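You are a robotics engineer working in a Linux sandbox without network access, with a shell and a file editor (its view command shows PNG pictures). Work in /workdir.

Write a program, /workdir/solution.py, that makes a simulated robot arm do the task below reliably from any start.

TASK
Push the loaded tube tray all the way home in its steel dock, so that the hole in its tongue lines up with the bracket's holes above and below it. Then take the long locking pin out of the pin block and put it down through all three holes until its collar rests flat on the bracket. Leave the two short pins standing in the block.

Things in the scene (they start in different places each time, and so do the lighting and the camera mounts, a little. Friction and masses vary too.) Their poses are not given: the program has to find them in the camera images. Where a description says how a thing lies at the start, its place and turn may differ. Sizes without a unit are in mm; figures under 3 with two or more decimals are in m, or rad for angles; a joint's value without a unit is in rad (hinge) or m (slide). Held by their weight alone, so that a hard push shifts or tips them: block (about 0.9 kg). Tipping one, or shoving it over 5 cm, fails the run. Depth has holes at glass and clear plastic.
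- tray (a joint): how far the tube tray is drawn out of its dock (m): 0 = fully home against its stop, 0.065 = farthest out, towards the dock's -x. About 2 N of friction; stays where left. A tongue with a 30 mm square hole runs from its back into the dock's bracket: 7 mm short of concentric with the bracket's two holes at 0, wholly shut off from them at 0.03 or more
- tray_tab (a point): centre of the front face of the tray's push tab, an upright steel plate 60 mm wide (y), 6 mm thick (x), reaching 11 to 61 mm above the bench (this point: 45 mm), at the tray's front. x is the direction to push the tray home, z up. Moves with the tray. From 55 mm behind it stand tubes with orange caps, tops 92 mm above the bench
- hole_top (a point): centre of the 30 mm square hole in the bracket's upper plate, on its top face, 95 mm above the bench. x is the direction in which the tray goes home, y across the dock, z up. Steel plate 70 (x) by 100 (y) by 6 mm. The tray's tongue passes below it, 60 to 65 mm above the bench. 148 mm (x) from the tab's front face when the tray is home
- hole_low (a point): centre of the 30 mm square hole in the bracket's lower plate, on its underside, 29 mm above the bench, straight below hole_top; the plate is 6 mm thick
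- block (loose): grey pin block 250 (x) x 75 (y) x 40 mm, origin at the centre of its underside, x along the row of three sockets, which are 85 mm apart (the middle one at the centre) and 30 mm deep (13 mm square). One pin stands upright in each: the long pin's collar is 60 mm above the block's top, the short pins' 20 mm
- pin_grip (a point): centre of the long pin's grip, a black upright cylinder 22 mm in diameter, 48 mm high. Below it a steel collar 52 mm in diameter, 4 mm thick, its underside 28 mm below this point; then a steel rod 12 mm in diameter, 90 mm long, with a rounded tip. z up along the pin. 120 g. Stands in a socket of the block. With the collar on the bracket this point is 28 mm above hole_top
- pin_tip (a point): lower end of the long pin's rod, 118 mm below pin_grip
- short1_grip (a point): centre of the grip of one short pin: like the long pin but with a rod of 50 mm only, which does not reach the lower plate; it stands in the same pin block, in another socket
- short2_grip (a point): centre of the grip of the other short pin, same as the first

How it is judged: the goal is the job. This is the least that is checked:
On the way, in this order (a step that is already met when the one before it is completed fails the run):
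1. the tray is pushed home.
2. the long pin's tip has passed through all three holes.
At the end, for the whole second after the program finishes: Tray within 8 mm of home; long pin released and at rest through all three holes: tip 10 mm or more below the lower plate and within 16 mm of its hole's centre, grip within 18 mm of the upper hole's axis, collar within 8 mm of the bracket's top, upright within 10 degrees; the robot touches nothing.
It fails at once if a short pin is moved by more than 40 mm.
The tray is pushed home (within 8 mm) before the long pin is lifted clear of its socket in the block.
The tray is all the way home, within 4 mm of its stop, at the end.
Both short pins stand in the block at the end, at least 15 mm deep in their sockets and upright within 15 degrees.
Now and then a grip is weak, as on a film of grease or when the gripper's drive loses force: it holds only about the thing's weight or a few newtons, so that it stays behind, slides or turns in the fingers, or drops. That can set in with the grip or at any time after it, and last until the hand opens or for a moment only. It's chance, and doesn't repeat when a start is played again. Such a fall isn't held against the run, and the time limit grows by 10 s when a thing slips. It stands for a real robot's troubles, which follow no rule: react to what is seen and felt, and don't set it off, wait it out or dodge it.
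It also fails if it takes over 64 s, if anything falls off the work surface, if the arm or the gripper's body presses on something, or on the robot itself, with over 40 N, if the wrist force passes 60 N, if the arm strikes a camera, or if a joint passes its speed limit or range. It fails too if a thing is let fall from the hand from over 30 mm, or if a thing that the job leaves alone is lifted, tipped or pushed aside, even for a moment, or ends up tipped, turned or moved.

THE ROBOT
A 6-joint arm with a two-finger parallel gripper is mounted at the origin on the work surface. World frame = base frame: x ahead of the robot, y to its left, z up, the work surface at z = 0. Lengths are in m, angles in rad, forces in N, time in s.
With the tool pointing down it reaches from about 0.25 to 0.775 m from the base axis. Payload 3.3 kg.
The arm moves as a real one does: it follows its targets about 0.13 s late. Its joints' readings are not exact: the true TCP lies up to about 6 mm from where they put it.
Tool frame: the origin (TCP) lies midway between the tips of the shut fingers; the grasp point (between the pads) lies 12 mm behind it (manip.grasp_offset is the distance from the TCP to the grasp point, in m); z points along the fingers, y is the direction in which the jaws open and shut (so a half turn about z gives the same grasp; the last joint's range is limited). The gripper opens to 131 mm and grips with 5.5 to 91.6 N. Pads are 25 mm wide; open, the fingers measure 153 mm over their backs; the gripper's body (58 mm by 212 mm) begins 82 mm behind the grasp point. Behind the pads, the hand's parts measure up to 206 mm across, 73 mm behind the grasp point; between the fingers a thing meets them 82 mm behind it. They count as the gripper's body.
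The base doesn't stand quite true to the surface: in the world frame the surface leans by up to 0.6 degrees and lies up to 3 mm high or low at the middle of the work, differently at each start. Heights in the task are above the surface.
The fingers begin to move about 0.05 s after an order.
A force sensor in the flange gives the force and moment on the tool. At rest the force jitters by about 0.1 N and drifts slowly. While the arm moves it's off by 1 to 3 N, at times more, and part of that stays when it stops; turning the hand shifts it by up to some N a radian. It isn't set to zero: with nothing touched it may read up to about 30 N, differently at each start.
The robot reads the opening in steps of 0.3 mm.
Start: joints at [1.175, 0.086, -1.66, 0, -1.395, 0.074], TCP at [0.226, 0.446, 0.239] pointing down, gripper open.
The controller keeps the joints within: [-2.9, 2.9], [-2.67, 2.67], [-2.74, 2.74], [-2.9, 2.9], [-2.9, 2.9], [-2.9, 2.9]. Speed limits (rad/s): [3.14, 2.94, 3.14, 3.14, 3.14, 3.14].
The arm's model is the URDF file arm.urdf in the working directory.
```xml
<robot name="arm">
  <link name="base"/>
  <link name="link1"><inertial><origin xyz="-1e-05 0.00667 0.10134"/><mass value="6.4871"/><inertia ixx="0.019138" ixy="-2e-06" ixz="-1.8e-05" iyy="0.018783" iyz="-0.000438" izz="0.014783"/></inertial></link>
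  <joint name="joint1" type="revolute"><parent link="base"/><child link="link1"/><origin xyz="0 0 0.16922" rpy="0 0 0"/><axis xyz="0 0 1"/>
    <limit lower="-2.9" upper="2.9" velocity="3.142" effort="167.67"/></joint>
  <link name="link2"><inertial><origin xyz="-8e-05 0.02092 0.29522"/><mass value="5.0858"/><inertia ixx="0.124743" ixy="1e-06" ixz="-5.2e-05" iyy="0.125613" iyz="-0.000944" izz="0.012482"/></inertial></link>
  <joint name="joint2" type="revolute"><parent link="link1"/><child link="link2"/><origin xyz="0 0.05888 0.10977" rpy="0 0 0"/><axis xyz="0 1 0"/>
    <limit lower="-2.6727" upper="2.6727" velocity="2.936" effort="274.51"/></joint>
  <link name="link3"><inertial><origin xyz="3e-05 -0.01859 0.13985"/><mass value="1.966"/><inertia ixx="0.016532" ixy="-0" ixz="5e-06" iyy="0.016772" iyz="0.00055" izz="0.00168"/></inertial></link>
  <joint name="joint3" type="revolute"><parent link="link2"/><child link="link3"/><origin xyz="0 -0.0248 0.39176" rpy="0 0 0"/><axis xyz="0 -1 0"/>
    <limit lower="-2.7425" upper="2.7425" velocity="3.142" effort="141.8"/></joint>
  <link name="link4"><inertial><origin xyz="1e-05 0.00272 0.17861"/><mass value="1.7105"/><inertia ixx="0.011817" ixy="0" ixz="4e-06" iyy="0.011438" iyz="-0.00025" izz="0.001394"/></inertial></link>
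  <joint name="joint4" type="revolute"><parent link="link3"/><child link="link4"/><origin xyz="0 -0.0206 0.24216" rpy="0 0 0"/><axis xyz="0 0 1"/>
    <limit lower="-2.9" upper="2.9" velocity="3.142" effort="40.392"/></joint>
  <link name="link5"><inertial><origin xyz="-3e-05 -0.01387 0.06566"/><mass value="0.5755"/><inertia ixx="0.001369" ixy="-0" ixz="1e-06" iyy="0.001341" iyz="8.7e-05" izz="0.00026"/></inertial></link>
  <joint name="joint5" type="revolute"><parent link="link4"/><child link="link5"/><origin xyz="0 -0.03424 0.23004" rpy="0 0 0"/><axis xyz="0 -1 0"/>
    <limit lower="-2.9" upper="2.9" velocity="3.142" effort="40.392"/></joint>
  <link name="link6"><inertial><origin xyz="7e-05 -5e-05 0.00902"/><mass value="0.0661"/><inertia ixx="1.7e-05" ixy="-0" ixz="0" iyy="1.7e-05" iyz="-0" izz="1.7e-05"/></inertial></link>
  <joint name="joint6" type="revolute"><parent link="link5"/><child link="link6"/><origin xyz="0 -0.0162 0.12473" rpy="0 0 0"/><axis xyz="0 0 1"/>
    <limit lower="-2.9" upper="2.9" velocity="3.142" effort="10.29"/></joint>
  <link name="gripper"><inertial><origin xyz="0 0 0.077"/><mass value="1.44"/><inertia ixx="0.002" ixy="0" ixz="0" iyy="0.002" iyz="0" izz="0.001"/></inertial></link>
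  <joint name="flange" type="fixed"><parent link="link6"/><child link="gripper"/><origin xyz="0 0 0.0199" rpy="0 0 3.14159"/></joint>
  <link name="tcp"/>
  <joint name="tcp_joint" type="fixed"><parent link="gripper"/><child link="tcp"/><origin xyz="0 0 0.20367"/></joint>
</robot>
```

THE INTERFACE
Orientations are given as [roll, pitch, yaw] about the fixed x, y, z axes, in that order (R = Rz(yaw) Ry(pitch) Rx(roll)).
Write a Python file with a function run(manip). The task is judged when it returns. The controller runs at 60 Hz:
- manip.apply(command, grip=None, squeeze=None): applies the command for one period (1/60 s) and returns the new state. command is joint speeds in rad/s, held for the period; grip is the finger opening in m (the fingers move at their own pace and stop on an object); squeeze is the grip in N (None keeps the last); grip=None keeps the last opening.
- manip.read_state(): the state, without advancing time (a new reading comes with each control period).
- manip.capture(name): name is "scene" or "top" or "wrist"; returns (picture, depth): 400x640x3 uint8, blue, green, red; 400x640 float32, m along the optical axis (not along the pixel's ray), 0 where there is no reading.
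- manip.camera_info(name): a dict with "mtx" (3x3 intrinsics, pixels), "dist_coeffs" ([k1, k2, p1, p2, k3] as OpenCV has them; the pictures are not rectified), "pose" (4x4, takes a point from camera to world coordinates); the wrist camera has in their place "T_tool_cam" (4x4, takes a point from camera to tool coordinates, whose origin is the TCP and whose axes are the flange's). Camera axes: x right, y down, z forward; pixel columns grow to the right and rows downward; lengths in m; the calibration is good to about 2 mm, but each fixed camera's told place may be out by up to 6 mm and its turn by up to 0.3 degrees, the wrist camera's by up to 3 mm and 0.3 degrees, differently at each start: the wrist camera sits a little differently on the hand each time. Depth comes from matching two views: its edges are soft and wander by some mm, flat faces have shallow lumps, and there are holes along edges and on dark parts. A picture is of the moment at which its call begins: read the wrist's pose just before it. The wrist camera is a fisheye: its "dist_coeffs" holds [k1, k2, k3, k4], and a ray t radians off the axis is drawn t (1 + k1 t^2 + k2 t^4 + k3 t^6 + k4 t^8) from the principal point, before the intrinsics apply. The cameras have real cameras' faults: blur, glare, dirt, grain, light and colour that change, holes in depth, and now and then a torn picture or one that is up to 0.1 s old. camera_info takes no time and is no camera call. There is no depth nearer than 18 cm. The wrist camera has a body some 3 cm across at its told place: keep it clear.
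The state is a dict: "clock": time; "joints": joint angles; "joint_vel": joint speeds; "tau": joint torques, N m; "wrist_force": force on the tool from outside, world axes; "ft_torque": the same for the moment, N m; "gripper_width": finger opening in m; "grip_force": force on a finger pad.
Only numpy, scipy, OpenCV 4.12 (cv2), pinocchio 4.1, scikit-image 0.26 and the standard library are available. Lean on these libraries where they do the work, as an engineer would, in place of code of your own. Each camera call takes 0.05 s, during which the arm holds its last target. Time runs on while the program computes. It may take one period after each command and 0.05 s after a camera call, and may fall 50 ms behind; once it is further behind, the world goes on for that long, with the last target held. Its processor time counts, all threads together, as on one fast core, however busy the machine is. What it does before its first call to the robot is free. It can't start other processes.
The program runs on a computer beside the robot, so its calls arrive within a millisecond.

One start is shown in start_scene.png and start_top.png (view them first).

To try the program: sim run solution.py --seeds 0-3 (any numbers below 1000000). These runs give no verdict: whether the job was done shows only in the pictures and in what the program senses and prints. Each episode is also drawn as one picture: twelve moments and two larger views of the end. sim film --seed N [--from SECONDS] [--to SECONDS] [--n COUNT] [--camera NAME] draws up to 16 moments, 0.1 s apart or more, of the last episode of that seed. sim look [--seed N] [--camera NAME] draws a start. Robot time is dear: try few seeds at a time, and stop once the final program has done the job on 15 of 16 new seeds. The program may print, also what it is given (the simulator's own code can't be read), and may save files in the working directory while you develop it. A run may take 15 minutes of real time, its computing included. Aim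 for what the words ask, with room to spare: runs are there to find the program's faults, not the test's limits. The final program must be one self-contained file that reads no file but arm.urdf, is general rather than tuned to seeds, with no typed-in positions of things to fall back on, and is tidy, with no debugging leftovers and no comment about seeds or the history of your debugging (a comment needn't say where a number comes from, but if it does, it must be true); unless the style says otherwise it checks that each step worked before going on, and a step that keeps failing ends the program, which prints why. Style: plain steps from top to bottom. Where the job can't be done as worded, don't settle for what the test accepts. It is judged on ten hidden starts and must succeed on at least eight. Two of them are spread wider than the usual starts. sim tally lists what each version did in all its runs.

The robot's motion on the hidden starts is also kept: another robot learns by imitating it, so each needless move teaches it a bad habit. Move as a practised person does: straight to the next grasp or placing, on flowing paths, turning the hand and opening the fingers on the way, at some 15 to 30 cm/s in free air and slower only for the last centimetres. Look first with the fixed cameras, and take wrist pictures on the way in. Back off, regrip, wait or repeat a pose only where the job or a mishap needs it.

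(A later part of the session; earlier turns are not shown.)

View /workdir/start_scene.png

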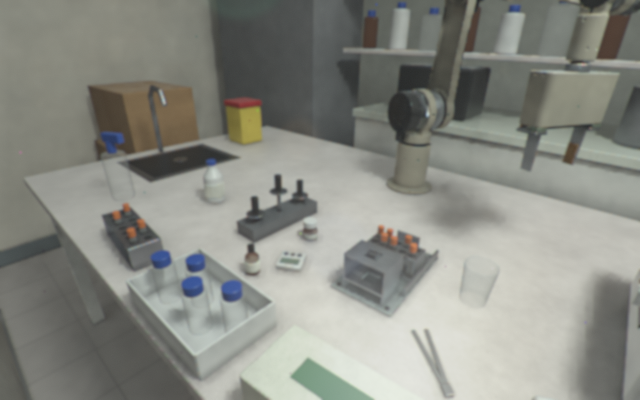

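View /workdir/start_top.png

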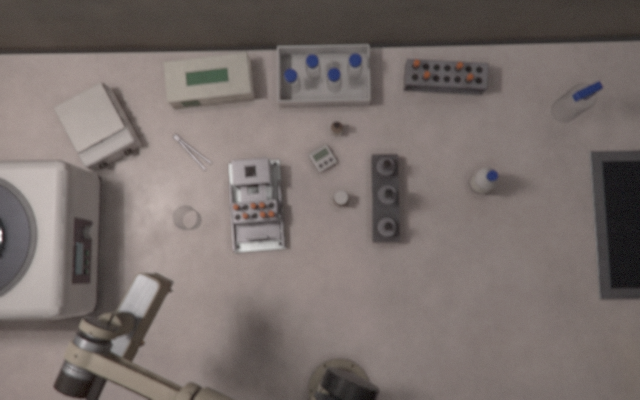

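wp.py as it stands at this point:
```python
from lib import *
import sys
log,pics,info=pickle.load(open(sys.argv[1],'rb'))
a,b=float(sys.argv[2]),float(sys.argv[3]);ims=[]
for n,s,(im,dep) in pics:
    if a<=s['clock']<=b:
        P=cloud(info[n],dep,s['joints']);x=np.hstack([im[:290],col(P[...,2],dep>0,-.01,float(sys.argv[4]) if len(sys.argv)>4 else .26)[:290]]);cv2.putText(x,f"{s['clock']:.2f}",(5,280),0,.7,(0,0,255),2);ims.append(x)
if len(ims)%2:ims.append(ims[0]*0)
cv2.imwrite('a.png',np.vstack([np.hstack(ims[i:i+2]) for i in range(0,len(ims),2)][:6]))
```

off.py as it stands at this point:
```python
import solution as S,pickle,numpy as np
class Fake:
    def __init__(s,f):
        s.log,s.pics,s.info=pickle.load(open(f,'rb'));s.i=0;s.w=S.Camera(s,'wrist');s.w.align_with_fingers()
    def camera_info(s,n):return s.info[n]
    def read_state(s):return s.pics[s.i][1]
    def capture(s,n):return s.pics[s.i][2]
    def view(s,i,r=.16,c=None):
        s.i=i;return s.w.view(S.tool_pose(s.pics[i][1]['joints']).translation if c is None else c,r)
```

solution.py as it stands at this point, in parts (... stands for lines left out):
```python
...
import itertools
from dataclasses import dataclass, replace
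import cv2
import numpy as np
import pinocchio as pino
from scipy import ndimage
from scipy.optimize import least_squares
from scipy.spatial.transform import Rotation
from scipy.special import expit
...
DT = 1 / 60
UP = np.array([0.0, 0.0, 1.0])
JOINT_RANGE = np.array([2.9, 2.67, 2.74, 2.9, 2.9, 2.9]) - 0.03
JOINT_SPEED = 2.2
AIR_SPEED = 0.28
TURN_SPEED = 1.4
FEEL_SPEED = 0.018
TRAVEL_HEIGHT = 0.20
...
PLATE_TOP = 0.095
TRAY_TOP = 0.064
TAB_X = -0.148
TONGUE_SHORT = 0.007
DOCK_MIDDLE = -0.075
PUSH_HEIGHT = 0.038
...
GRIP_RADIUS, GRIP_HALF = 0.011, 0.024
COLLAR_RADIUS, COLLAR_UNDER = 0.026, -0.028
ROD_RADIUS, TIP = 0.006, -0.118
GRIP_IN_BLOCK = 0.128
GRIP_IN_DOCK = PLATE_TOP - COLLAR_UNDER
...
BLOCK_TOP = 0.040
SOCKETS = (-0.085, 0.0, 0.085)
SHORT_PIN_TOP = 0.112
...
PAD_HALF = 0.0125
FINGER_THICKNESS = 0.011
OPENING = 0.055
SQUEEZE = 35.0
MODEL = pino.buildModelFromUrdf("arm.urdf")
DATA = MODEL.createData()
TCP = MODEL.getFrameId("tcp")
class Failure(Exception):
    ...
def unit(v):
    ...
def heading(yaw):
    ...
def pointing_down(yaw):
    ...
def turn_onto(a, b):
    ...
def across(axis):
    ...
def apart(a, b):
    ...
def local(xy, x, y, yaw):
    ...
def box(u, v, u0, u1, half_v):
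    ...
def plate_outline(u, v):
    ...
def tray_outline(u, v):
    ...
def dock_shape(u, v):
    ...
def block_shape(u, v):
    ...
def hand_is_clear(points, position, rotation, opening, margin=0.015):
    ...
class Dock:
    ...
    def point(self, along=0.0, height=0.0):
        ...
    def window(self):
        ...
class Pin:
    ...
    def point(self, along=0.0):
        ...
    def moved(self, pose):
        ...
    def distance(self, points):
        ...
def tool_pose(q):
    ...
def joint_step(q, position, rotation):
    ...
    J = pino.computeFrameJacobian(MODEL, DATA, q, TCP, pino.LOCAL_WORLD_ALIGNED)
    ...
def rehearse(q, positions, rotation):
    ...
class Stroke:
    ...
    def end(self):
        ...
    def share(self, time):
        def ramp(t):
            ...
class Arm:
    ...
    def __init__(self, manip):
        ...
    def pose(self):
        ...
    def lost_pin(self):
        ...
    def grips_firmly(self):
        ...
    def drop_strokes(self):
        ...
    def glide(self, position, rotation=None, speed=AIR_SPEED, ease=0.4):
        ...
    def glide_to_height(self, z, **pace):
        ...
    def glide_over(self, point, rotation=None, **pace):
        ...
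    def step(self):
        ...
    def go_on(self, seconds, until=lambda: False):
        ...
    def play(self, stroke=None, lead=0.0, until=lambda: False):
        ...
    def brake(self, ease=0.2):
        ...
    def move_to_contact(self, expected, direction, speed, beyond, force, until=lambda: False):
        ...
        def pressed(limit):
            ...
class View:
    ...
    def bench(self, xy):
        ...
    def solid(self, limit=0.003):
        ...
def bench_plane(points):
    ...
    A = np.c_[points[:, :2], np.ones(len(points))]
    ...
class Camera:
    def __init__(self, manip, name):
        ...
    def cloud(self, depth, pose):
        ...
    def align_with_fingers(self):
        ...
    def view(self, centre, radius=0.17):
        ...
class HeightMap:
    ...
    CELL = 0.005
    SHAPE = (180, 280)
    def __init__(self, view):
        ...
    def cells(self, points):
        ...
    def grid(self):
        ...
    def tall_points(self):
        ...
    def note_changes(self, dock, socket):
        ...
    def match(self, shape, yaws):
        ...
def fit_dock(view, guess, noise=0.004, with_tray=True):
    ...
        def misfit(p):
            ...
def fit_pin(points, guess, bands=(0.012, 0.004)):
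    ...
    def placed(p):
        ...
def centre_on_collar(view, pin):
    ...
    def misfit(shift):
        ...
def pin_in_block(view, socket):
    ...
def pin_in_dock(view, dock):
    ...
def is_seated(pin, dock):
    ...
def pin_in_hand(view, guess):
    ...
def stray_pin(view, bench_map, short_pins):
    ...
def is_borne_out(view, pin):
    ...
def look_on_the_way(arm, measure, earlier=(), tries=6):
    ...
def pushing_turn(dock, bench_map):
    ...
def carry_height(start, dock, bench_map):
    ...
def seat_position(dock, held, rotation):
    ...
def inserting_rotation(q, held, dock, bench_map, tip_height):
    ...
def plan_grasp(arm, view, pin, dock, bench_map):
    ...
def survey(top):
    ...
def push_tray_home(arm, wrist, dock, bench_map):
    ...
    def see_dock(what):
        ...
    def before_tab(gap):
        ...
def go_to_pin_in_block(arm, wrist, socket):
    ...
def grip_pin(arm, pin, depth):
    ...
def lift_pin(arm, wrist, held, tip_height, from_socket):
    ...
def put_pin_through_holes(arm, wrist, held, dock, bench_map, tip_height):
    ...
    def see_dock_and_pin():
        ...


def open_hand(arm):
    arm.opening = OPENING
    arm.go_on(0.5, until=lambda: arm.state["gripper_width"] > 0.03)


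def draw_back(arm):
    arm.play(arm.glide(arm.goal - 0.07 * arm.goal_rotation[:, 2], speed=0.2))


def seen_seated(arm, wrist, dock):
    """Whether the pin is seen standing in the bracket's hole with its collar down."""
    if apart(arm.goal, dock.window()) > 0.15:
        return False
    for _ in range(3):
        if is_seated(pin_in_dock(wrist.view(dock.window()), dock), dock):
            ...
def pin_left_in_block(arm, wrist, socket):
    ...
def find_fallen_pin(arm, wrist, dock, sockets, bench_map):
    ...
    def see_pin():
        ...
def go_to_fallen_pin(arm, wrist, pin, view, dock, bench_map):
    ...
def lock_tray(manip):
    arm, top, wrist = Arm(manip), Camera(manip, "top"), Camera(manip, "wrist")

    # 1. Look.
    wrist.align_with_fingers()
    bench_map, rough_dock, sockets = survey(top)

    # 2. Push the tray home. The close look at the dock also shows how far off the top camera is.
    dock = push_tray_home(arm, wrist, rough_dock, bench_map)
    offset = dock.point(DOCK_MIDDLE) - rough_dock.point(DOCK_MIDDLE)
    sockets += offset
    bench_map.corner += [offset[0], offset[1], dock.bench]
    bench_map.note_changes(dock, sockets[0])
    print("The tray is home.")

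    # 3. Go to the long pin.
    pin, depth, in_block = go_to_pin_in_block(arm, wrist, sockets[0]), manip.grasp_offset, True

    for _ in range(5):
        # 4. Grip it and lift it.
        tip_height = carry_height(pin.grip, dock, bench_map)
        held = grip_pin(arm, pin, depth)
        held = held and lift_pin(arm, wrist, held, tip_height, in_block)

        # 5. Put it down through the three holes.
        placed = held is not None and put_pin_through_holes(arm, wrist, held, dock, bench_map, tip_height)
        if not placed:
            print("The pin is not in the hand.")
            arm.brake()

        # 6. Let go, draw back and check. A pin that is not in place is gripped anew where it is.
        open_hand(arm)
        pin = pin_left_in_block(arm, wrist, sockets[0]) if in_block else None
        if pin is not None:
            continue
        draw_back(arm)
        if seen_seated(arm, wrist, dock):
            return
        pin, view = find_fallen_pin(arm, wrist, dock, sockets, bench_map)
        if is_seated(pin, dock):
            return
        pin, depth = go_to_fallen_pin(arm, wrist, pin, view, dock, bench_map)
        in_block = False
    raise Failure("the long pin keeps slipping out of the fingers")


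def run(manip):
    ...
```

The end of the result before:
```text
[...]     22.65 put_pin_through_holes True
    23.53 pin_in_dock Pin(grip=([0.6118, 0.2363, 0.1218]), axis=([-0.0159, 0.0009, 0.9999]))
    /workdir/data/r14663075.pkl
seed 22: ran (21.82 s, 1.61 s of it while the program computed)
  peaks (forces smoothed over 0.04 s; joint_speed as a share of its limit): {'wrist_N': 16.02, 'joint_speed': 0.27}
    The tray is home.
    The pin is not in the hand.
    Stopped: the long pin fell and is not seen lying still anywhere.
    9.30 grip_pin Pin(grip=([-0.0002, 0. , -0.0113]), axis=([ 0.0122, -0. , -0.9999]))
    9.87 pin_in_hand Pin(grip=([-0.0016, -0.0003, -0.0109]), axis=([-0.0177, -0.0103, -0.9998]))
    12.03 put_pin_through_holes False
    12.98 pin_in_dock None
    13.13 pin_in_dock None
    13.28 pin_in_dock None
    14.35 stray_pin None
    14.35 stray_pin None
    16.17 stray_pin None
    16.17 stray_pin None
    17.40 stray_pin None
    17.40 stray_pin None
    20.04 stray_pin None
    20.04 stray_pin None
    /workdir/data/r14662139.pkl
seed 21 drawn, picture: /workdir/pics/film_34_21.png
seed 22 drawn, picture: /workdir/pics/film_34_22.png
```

```bash
cd /workdir; python wp.py data/r14618628.pkl 13 13.4 .13; cp a.png b.png;  python wp.py data/r14662139.pkl 12 14.4 .16; cp a.png c.png; python wp.py data/r14595360.pkl 13 16.4 .16; python -c "
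import cv2,numpy as np
cv2.imwrite('a.png',np.vstack([cv2.imread('b.png')[:290],cv2.imread('c.png'),cv2.imread('a.png')]))"
```

View /workdir/a.png

View /workdir/pics/film_34_22.png

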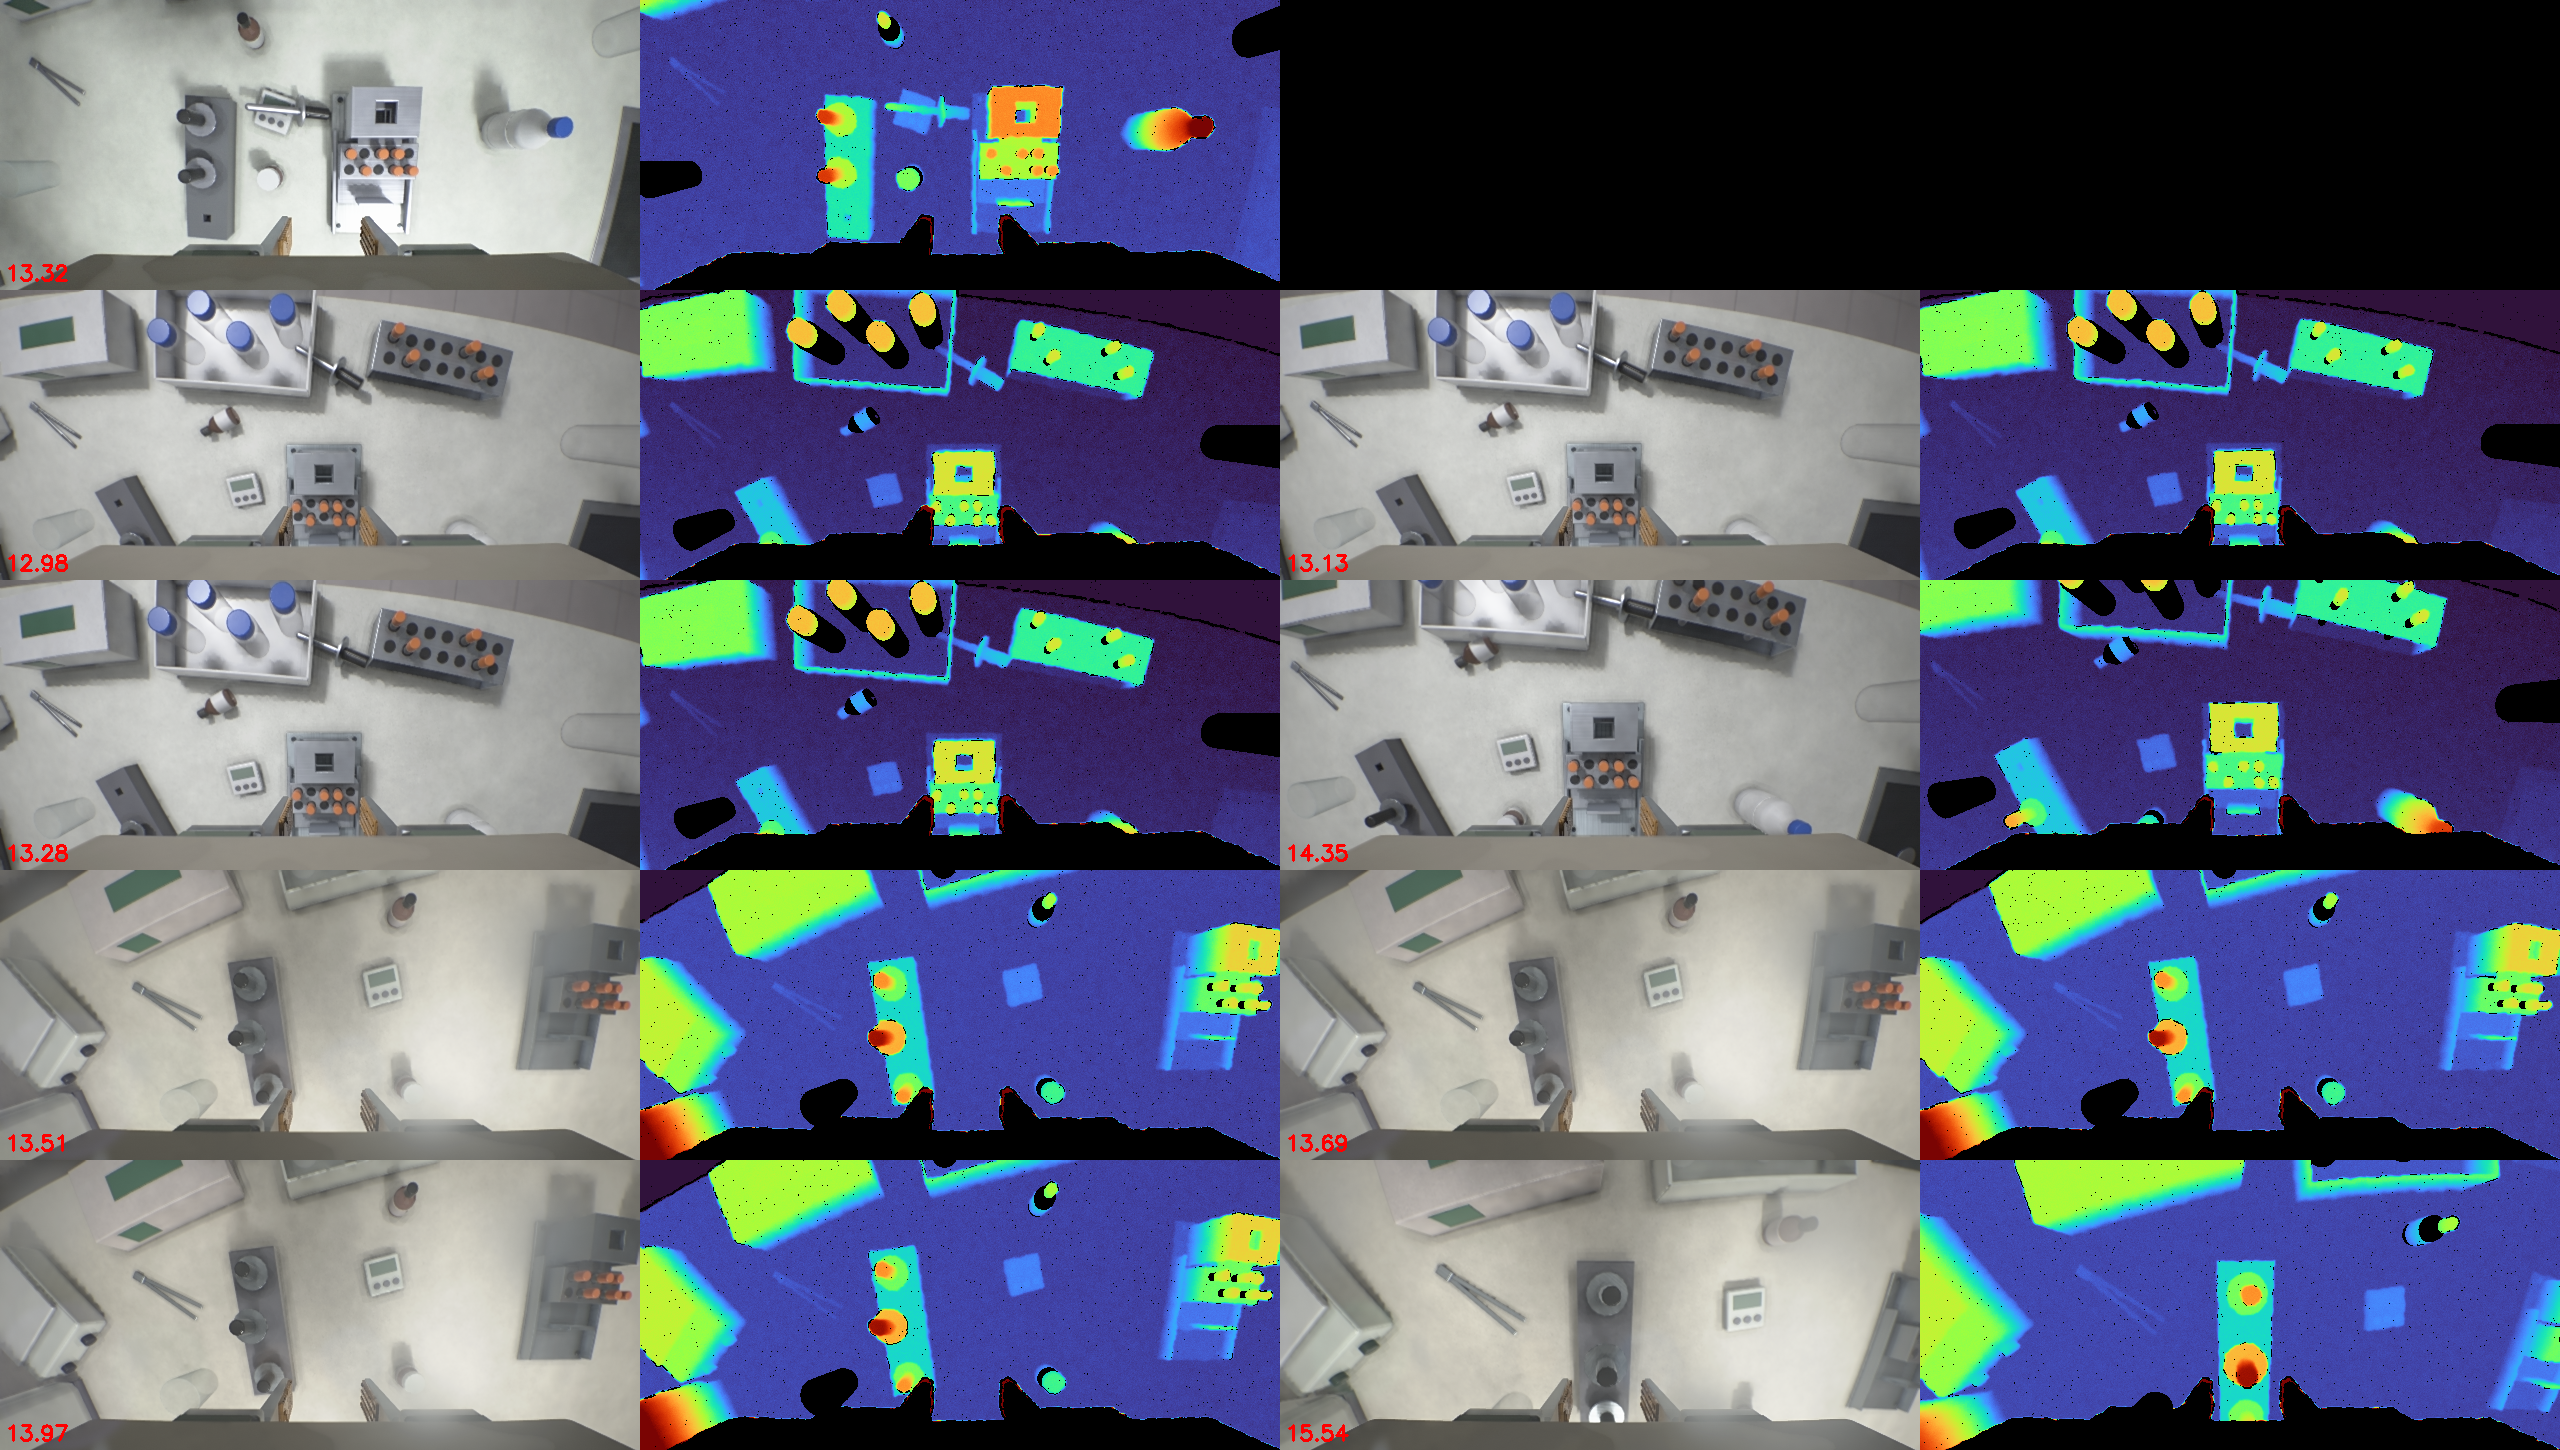

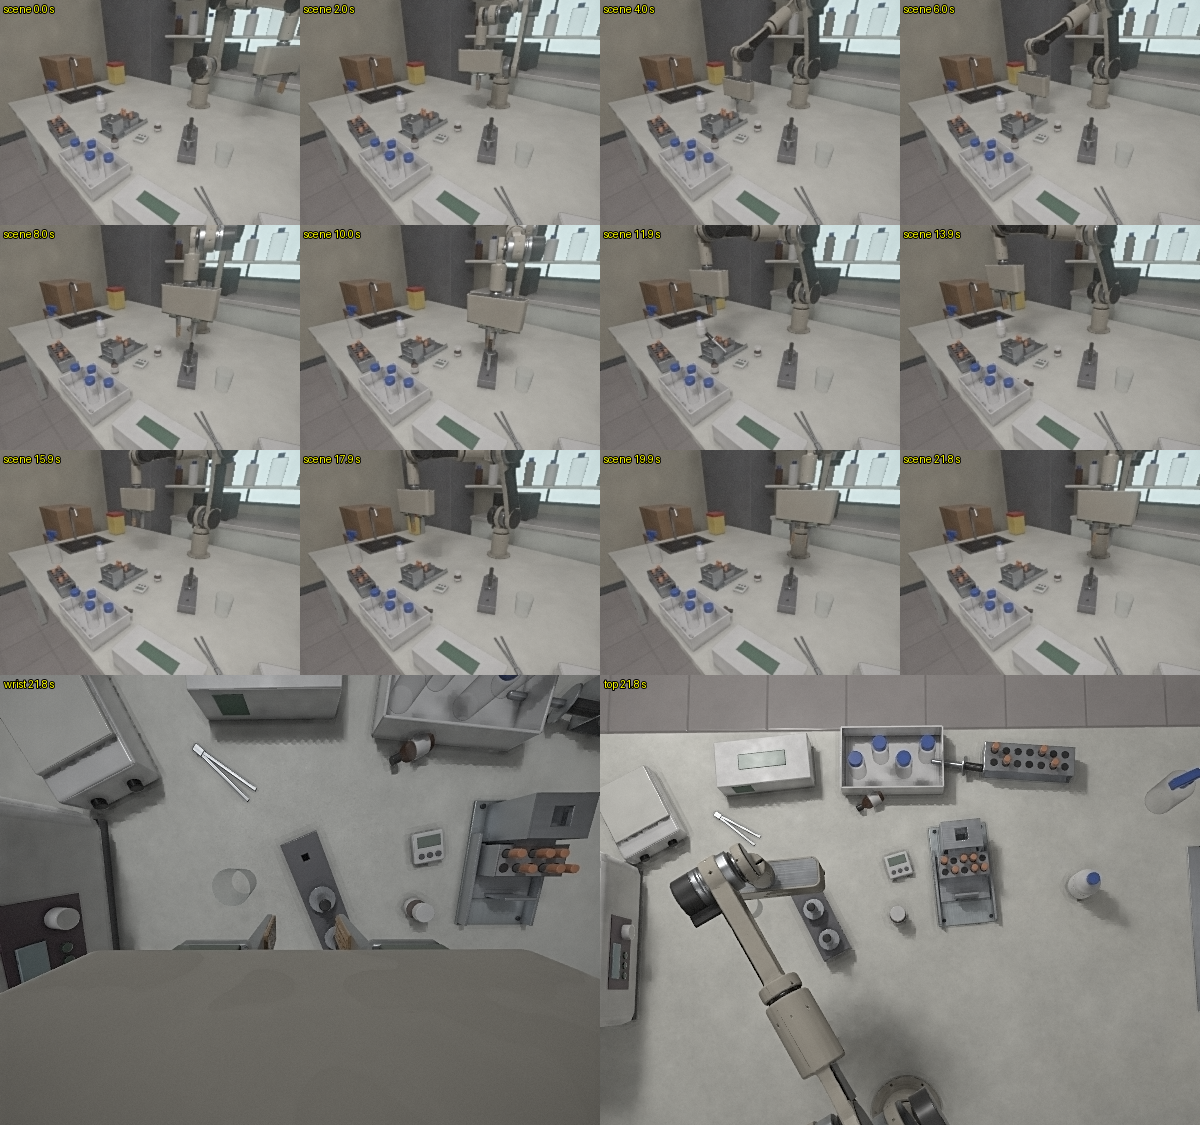

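```bash
cd /workdir; python - <<'E'
s=open('solution.py').read()
s=s.replace('''        pin, depth = go_to_fallen_pin(arm, wrist, pin, view, dock, bench_map)
        in_block = False
''','''        in_block = pin.axis[2] > 0.98 and apart(pin.grip, sockets[0]) < 0.025
        if in_block:
            pin, depth = go_to_pin_in_block(arm, wrist, sockets[0], dock.yaw), manip.grasp_offset
        else:
            pin, depth = go_to_fallen_pin(arm, wrist, pin, view, dock, bench_map)
''').replace("go_to_pin_in_block(arm, wrist, sockets[0], dock.yaw)","go_to_pin_in_block(arm, wrist, sockets[0])")
s=s.replace('''def draw_back(arm):
    arm.play(arm.glide(arm.goal - 0.07 * arm.goal_rotation[:, 2], speed=0.2))
''','''def draw_back(arm):
    if arm.goal[2] < TRAVEL_HEIGHT:
        arm.glide(arm.goal - 0.07 * arm.goal_rotation[:, 2], speed=0.2)
    arm.play()
''')
open('solution.py','w').write(s)
E
cat > v12.py <<'E'
from off import *
import types,time
m=Fake('data/r14629856.pkl');m.i=1;top=S.Camera(m,'top');m.i=[p[0] for p in m.pics].index('top');bm,dock,so=S.survey(top);bm.note_changes(dock,so[0]);dock.bench=0
print(dock)
for mode,(z,az) in enumerate(((.032,.22),(.018,-.3))):
  for xy in((.4,0),(.55,.1),(.68,0),(.55,-.3),(.7,.3)):
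    o='';tm=0
    for yaw in np.radians(np.arange(-180,180,15)):
        q=S.rehearse(np.array([0,.086,-1.66,0,-1.395,0]),[np.array([xy[0]-.06,xy[1],.27])],S.pointing_down(0))
        P=S.tool_pose(q);arm=types.SimpleNamespace(q=q,goal=P.translation,goal_rotation=P.rotation,manip=types.SimpleNamespace(grasp_offset=.0115))
        g=np.mgrid[-.2:.2:.003,-.2:.2:.003].reshape(2,-1).T+xy;pts=np.c_[g,0*g[:,0]]
        v=S.View(pts,pts[:,2],pts[:,2],P.translation,P,np.zeros(3))
        pin=S.Pin(np.r_[xy,z],-S.heading(yaw)*np.sqrt(1-az*az)+az*S.UP);t=time.time()
        try:R,d=S.plan_grasp(arm,v,pin,dock,bm);a=R.T@pin.axis;o+=f'{int(round(np.degrees(np.arctan2(-a[0],-a[2])))):4d}'
        except S.Failure:o+='   X'
        tm=max(tm,time.time()-t)
    print(mode,xy,o,round(tm,2))
E
python v12.py
```

```text
Dock(x=np.float64(0.6455274562701386), y=np.float64(-0.2782018487703159), yaw=np.float64(-0.23692576707460988), draw=np.float64(0.055566280542765835), bench=0)
0 (0.4, 0)   70  50  50  50  50  50  50  50  50  50  50  50  50  50  50  50  50  50  50  50  50  50  50  50 0.04
0 (0.55, 0.1)   60 -60  60  50  50  50  50  50  50  50  50  50  50  50  50  50  50  50  50  50  50  50  50  60 0.05
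0 (0.68, 0)  -70 -70 -70  60  60  50  50  50  50  50  50  50  50  50  50  50  50  50  50  50  60  60  70  70 0.08
0 (0.55, -0.3)  -60  60  50  50  50  50  50  50  50  50  50  50  50  50  50  50  50  50  50  60  60  70 -60 -70 0.06
0 (0.7, 0.3)  -80 -80 -80 -80 -80  60  50  60  50  50  50  50  50  50  50  50  50  50  50  50  50  70  70  70 0.06
1 (0.4, 0)  -80 -80 -80 -80 -80 -80  70  70  70  70   X   X   X   X -80  70  70  70  70  70  70  70 -80 -80 0.05
1 (0.55, 0.1)    X   X   X -80 -80 -70  70  70  70  70  70  70   X   X  70  70  70  70  70  70  70 -80 -80   X 0.07
1 (0.68, 0)    X   X   X   X   X -70  70  70  70  70 -70   X   X  70  70  70  70  70  70  70   X   X   X   X 0.06
1 (0.55, -0.3)    X   X -80 -80 -80  70  70  70 -70   X   X  70  70  70  70  70  70  70 -80   X   X   X   X   X 0.06
1 (0.7, 0.3)    X   X   X   X   X   X   X   X  70  70  70  70  70  70  70  70  70  70  70  70 -80   X   X   X 0.04
```

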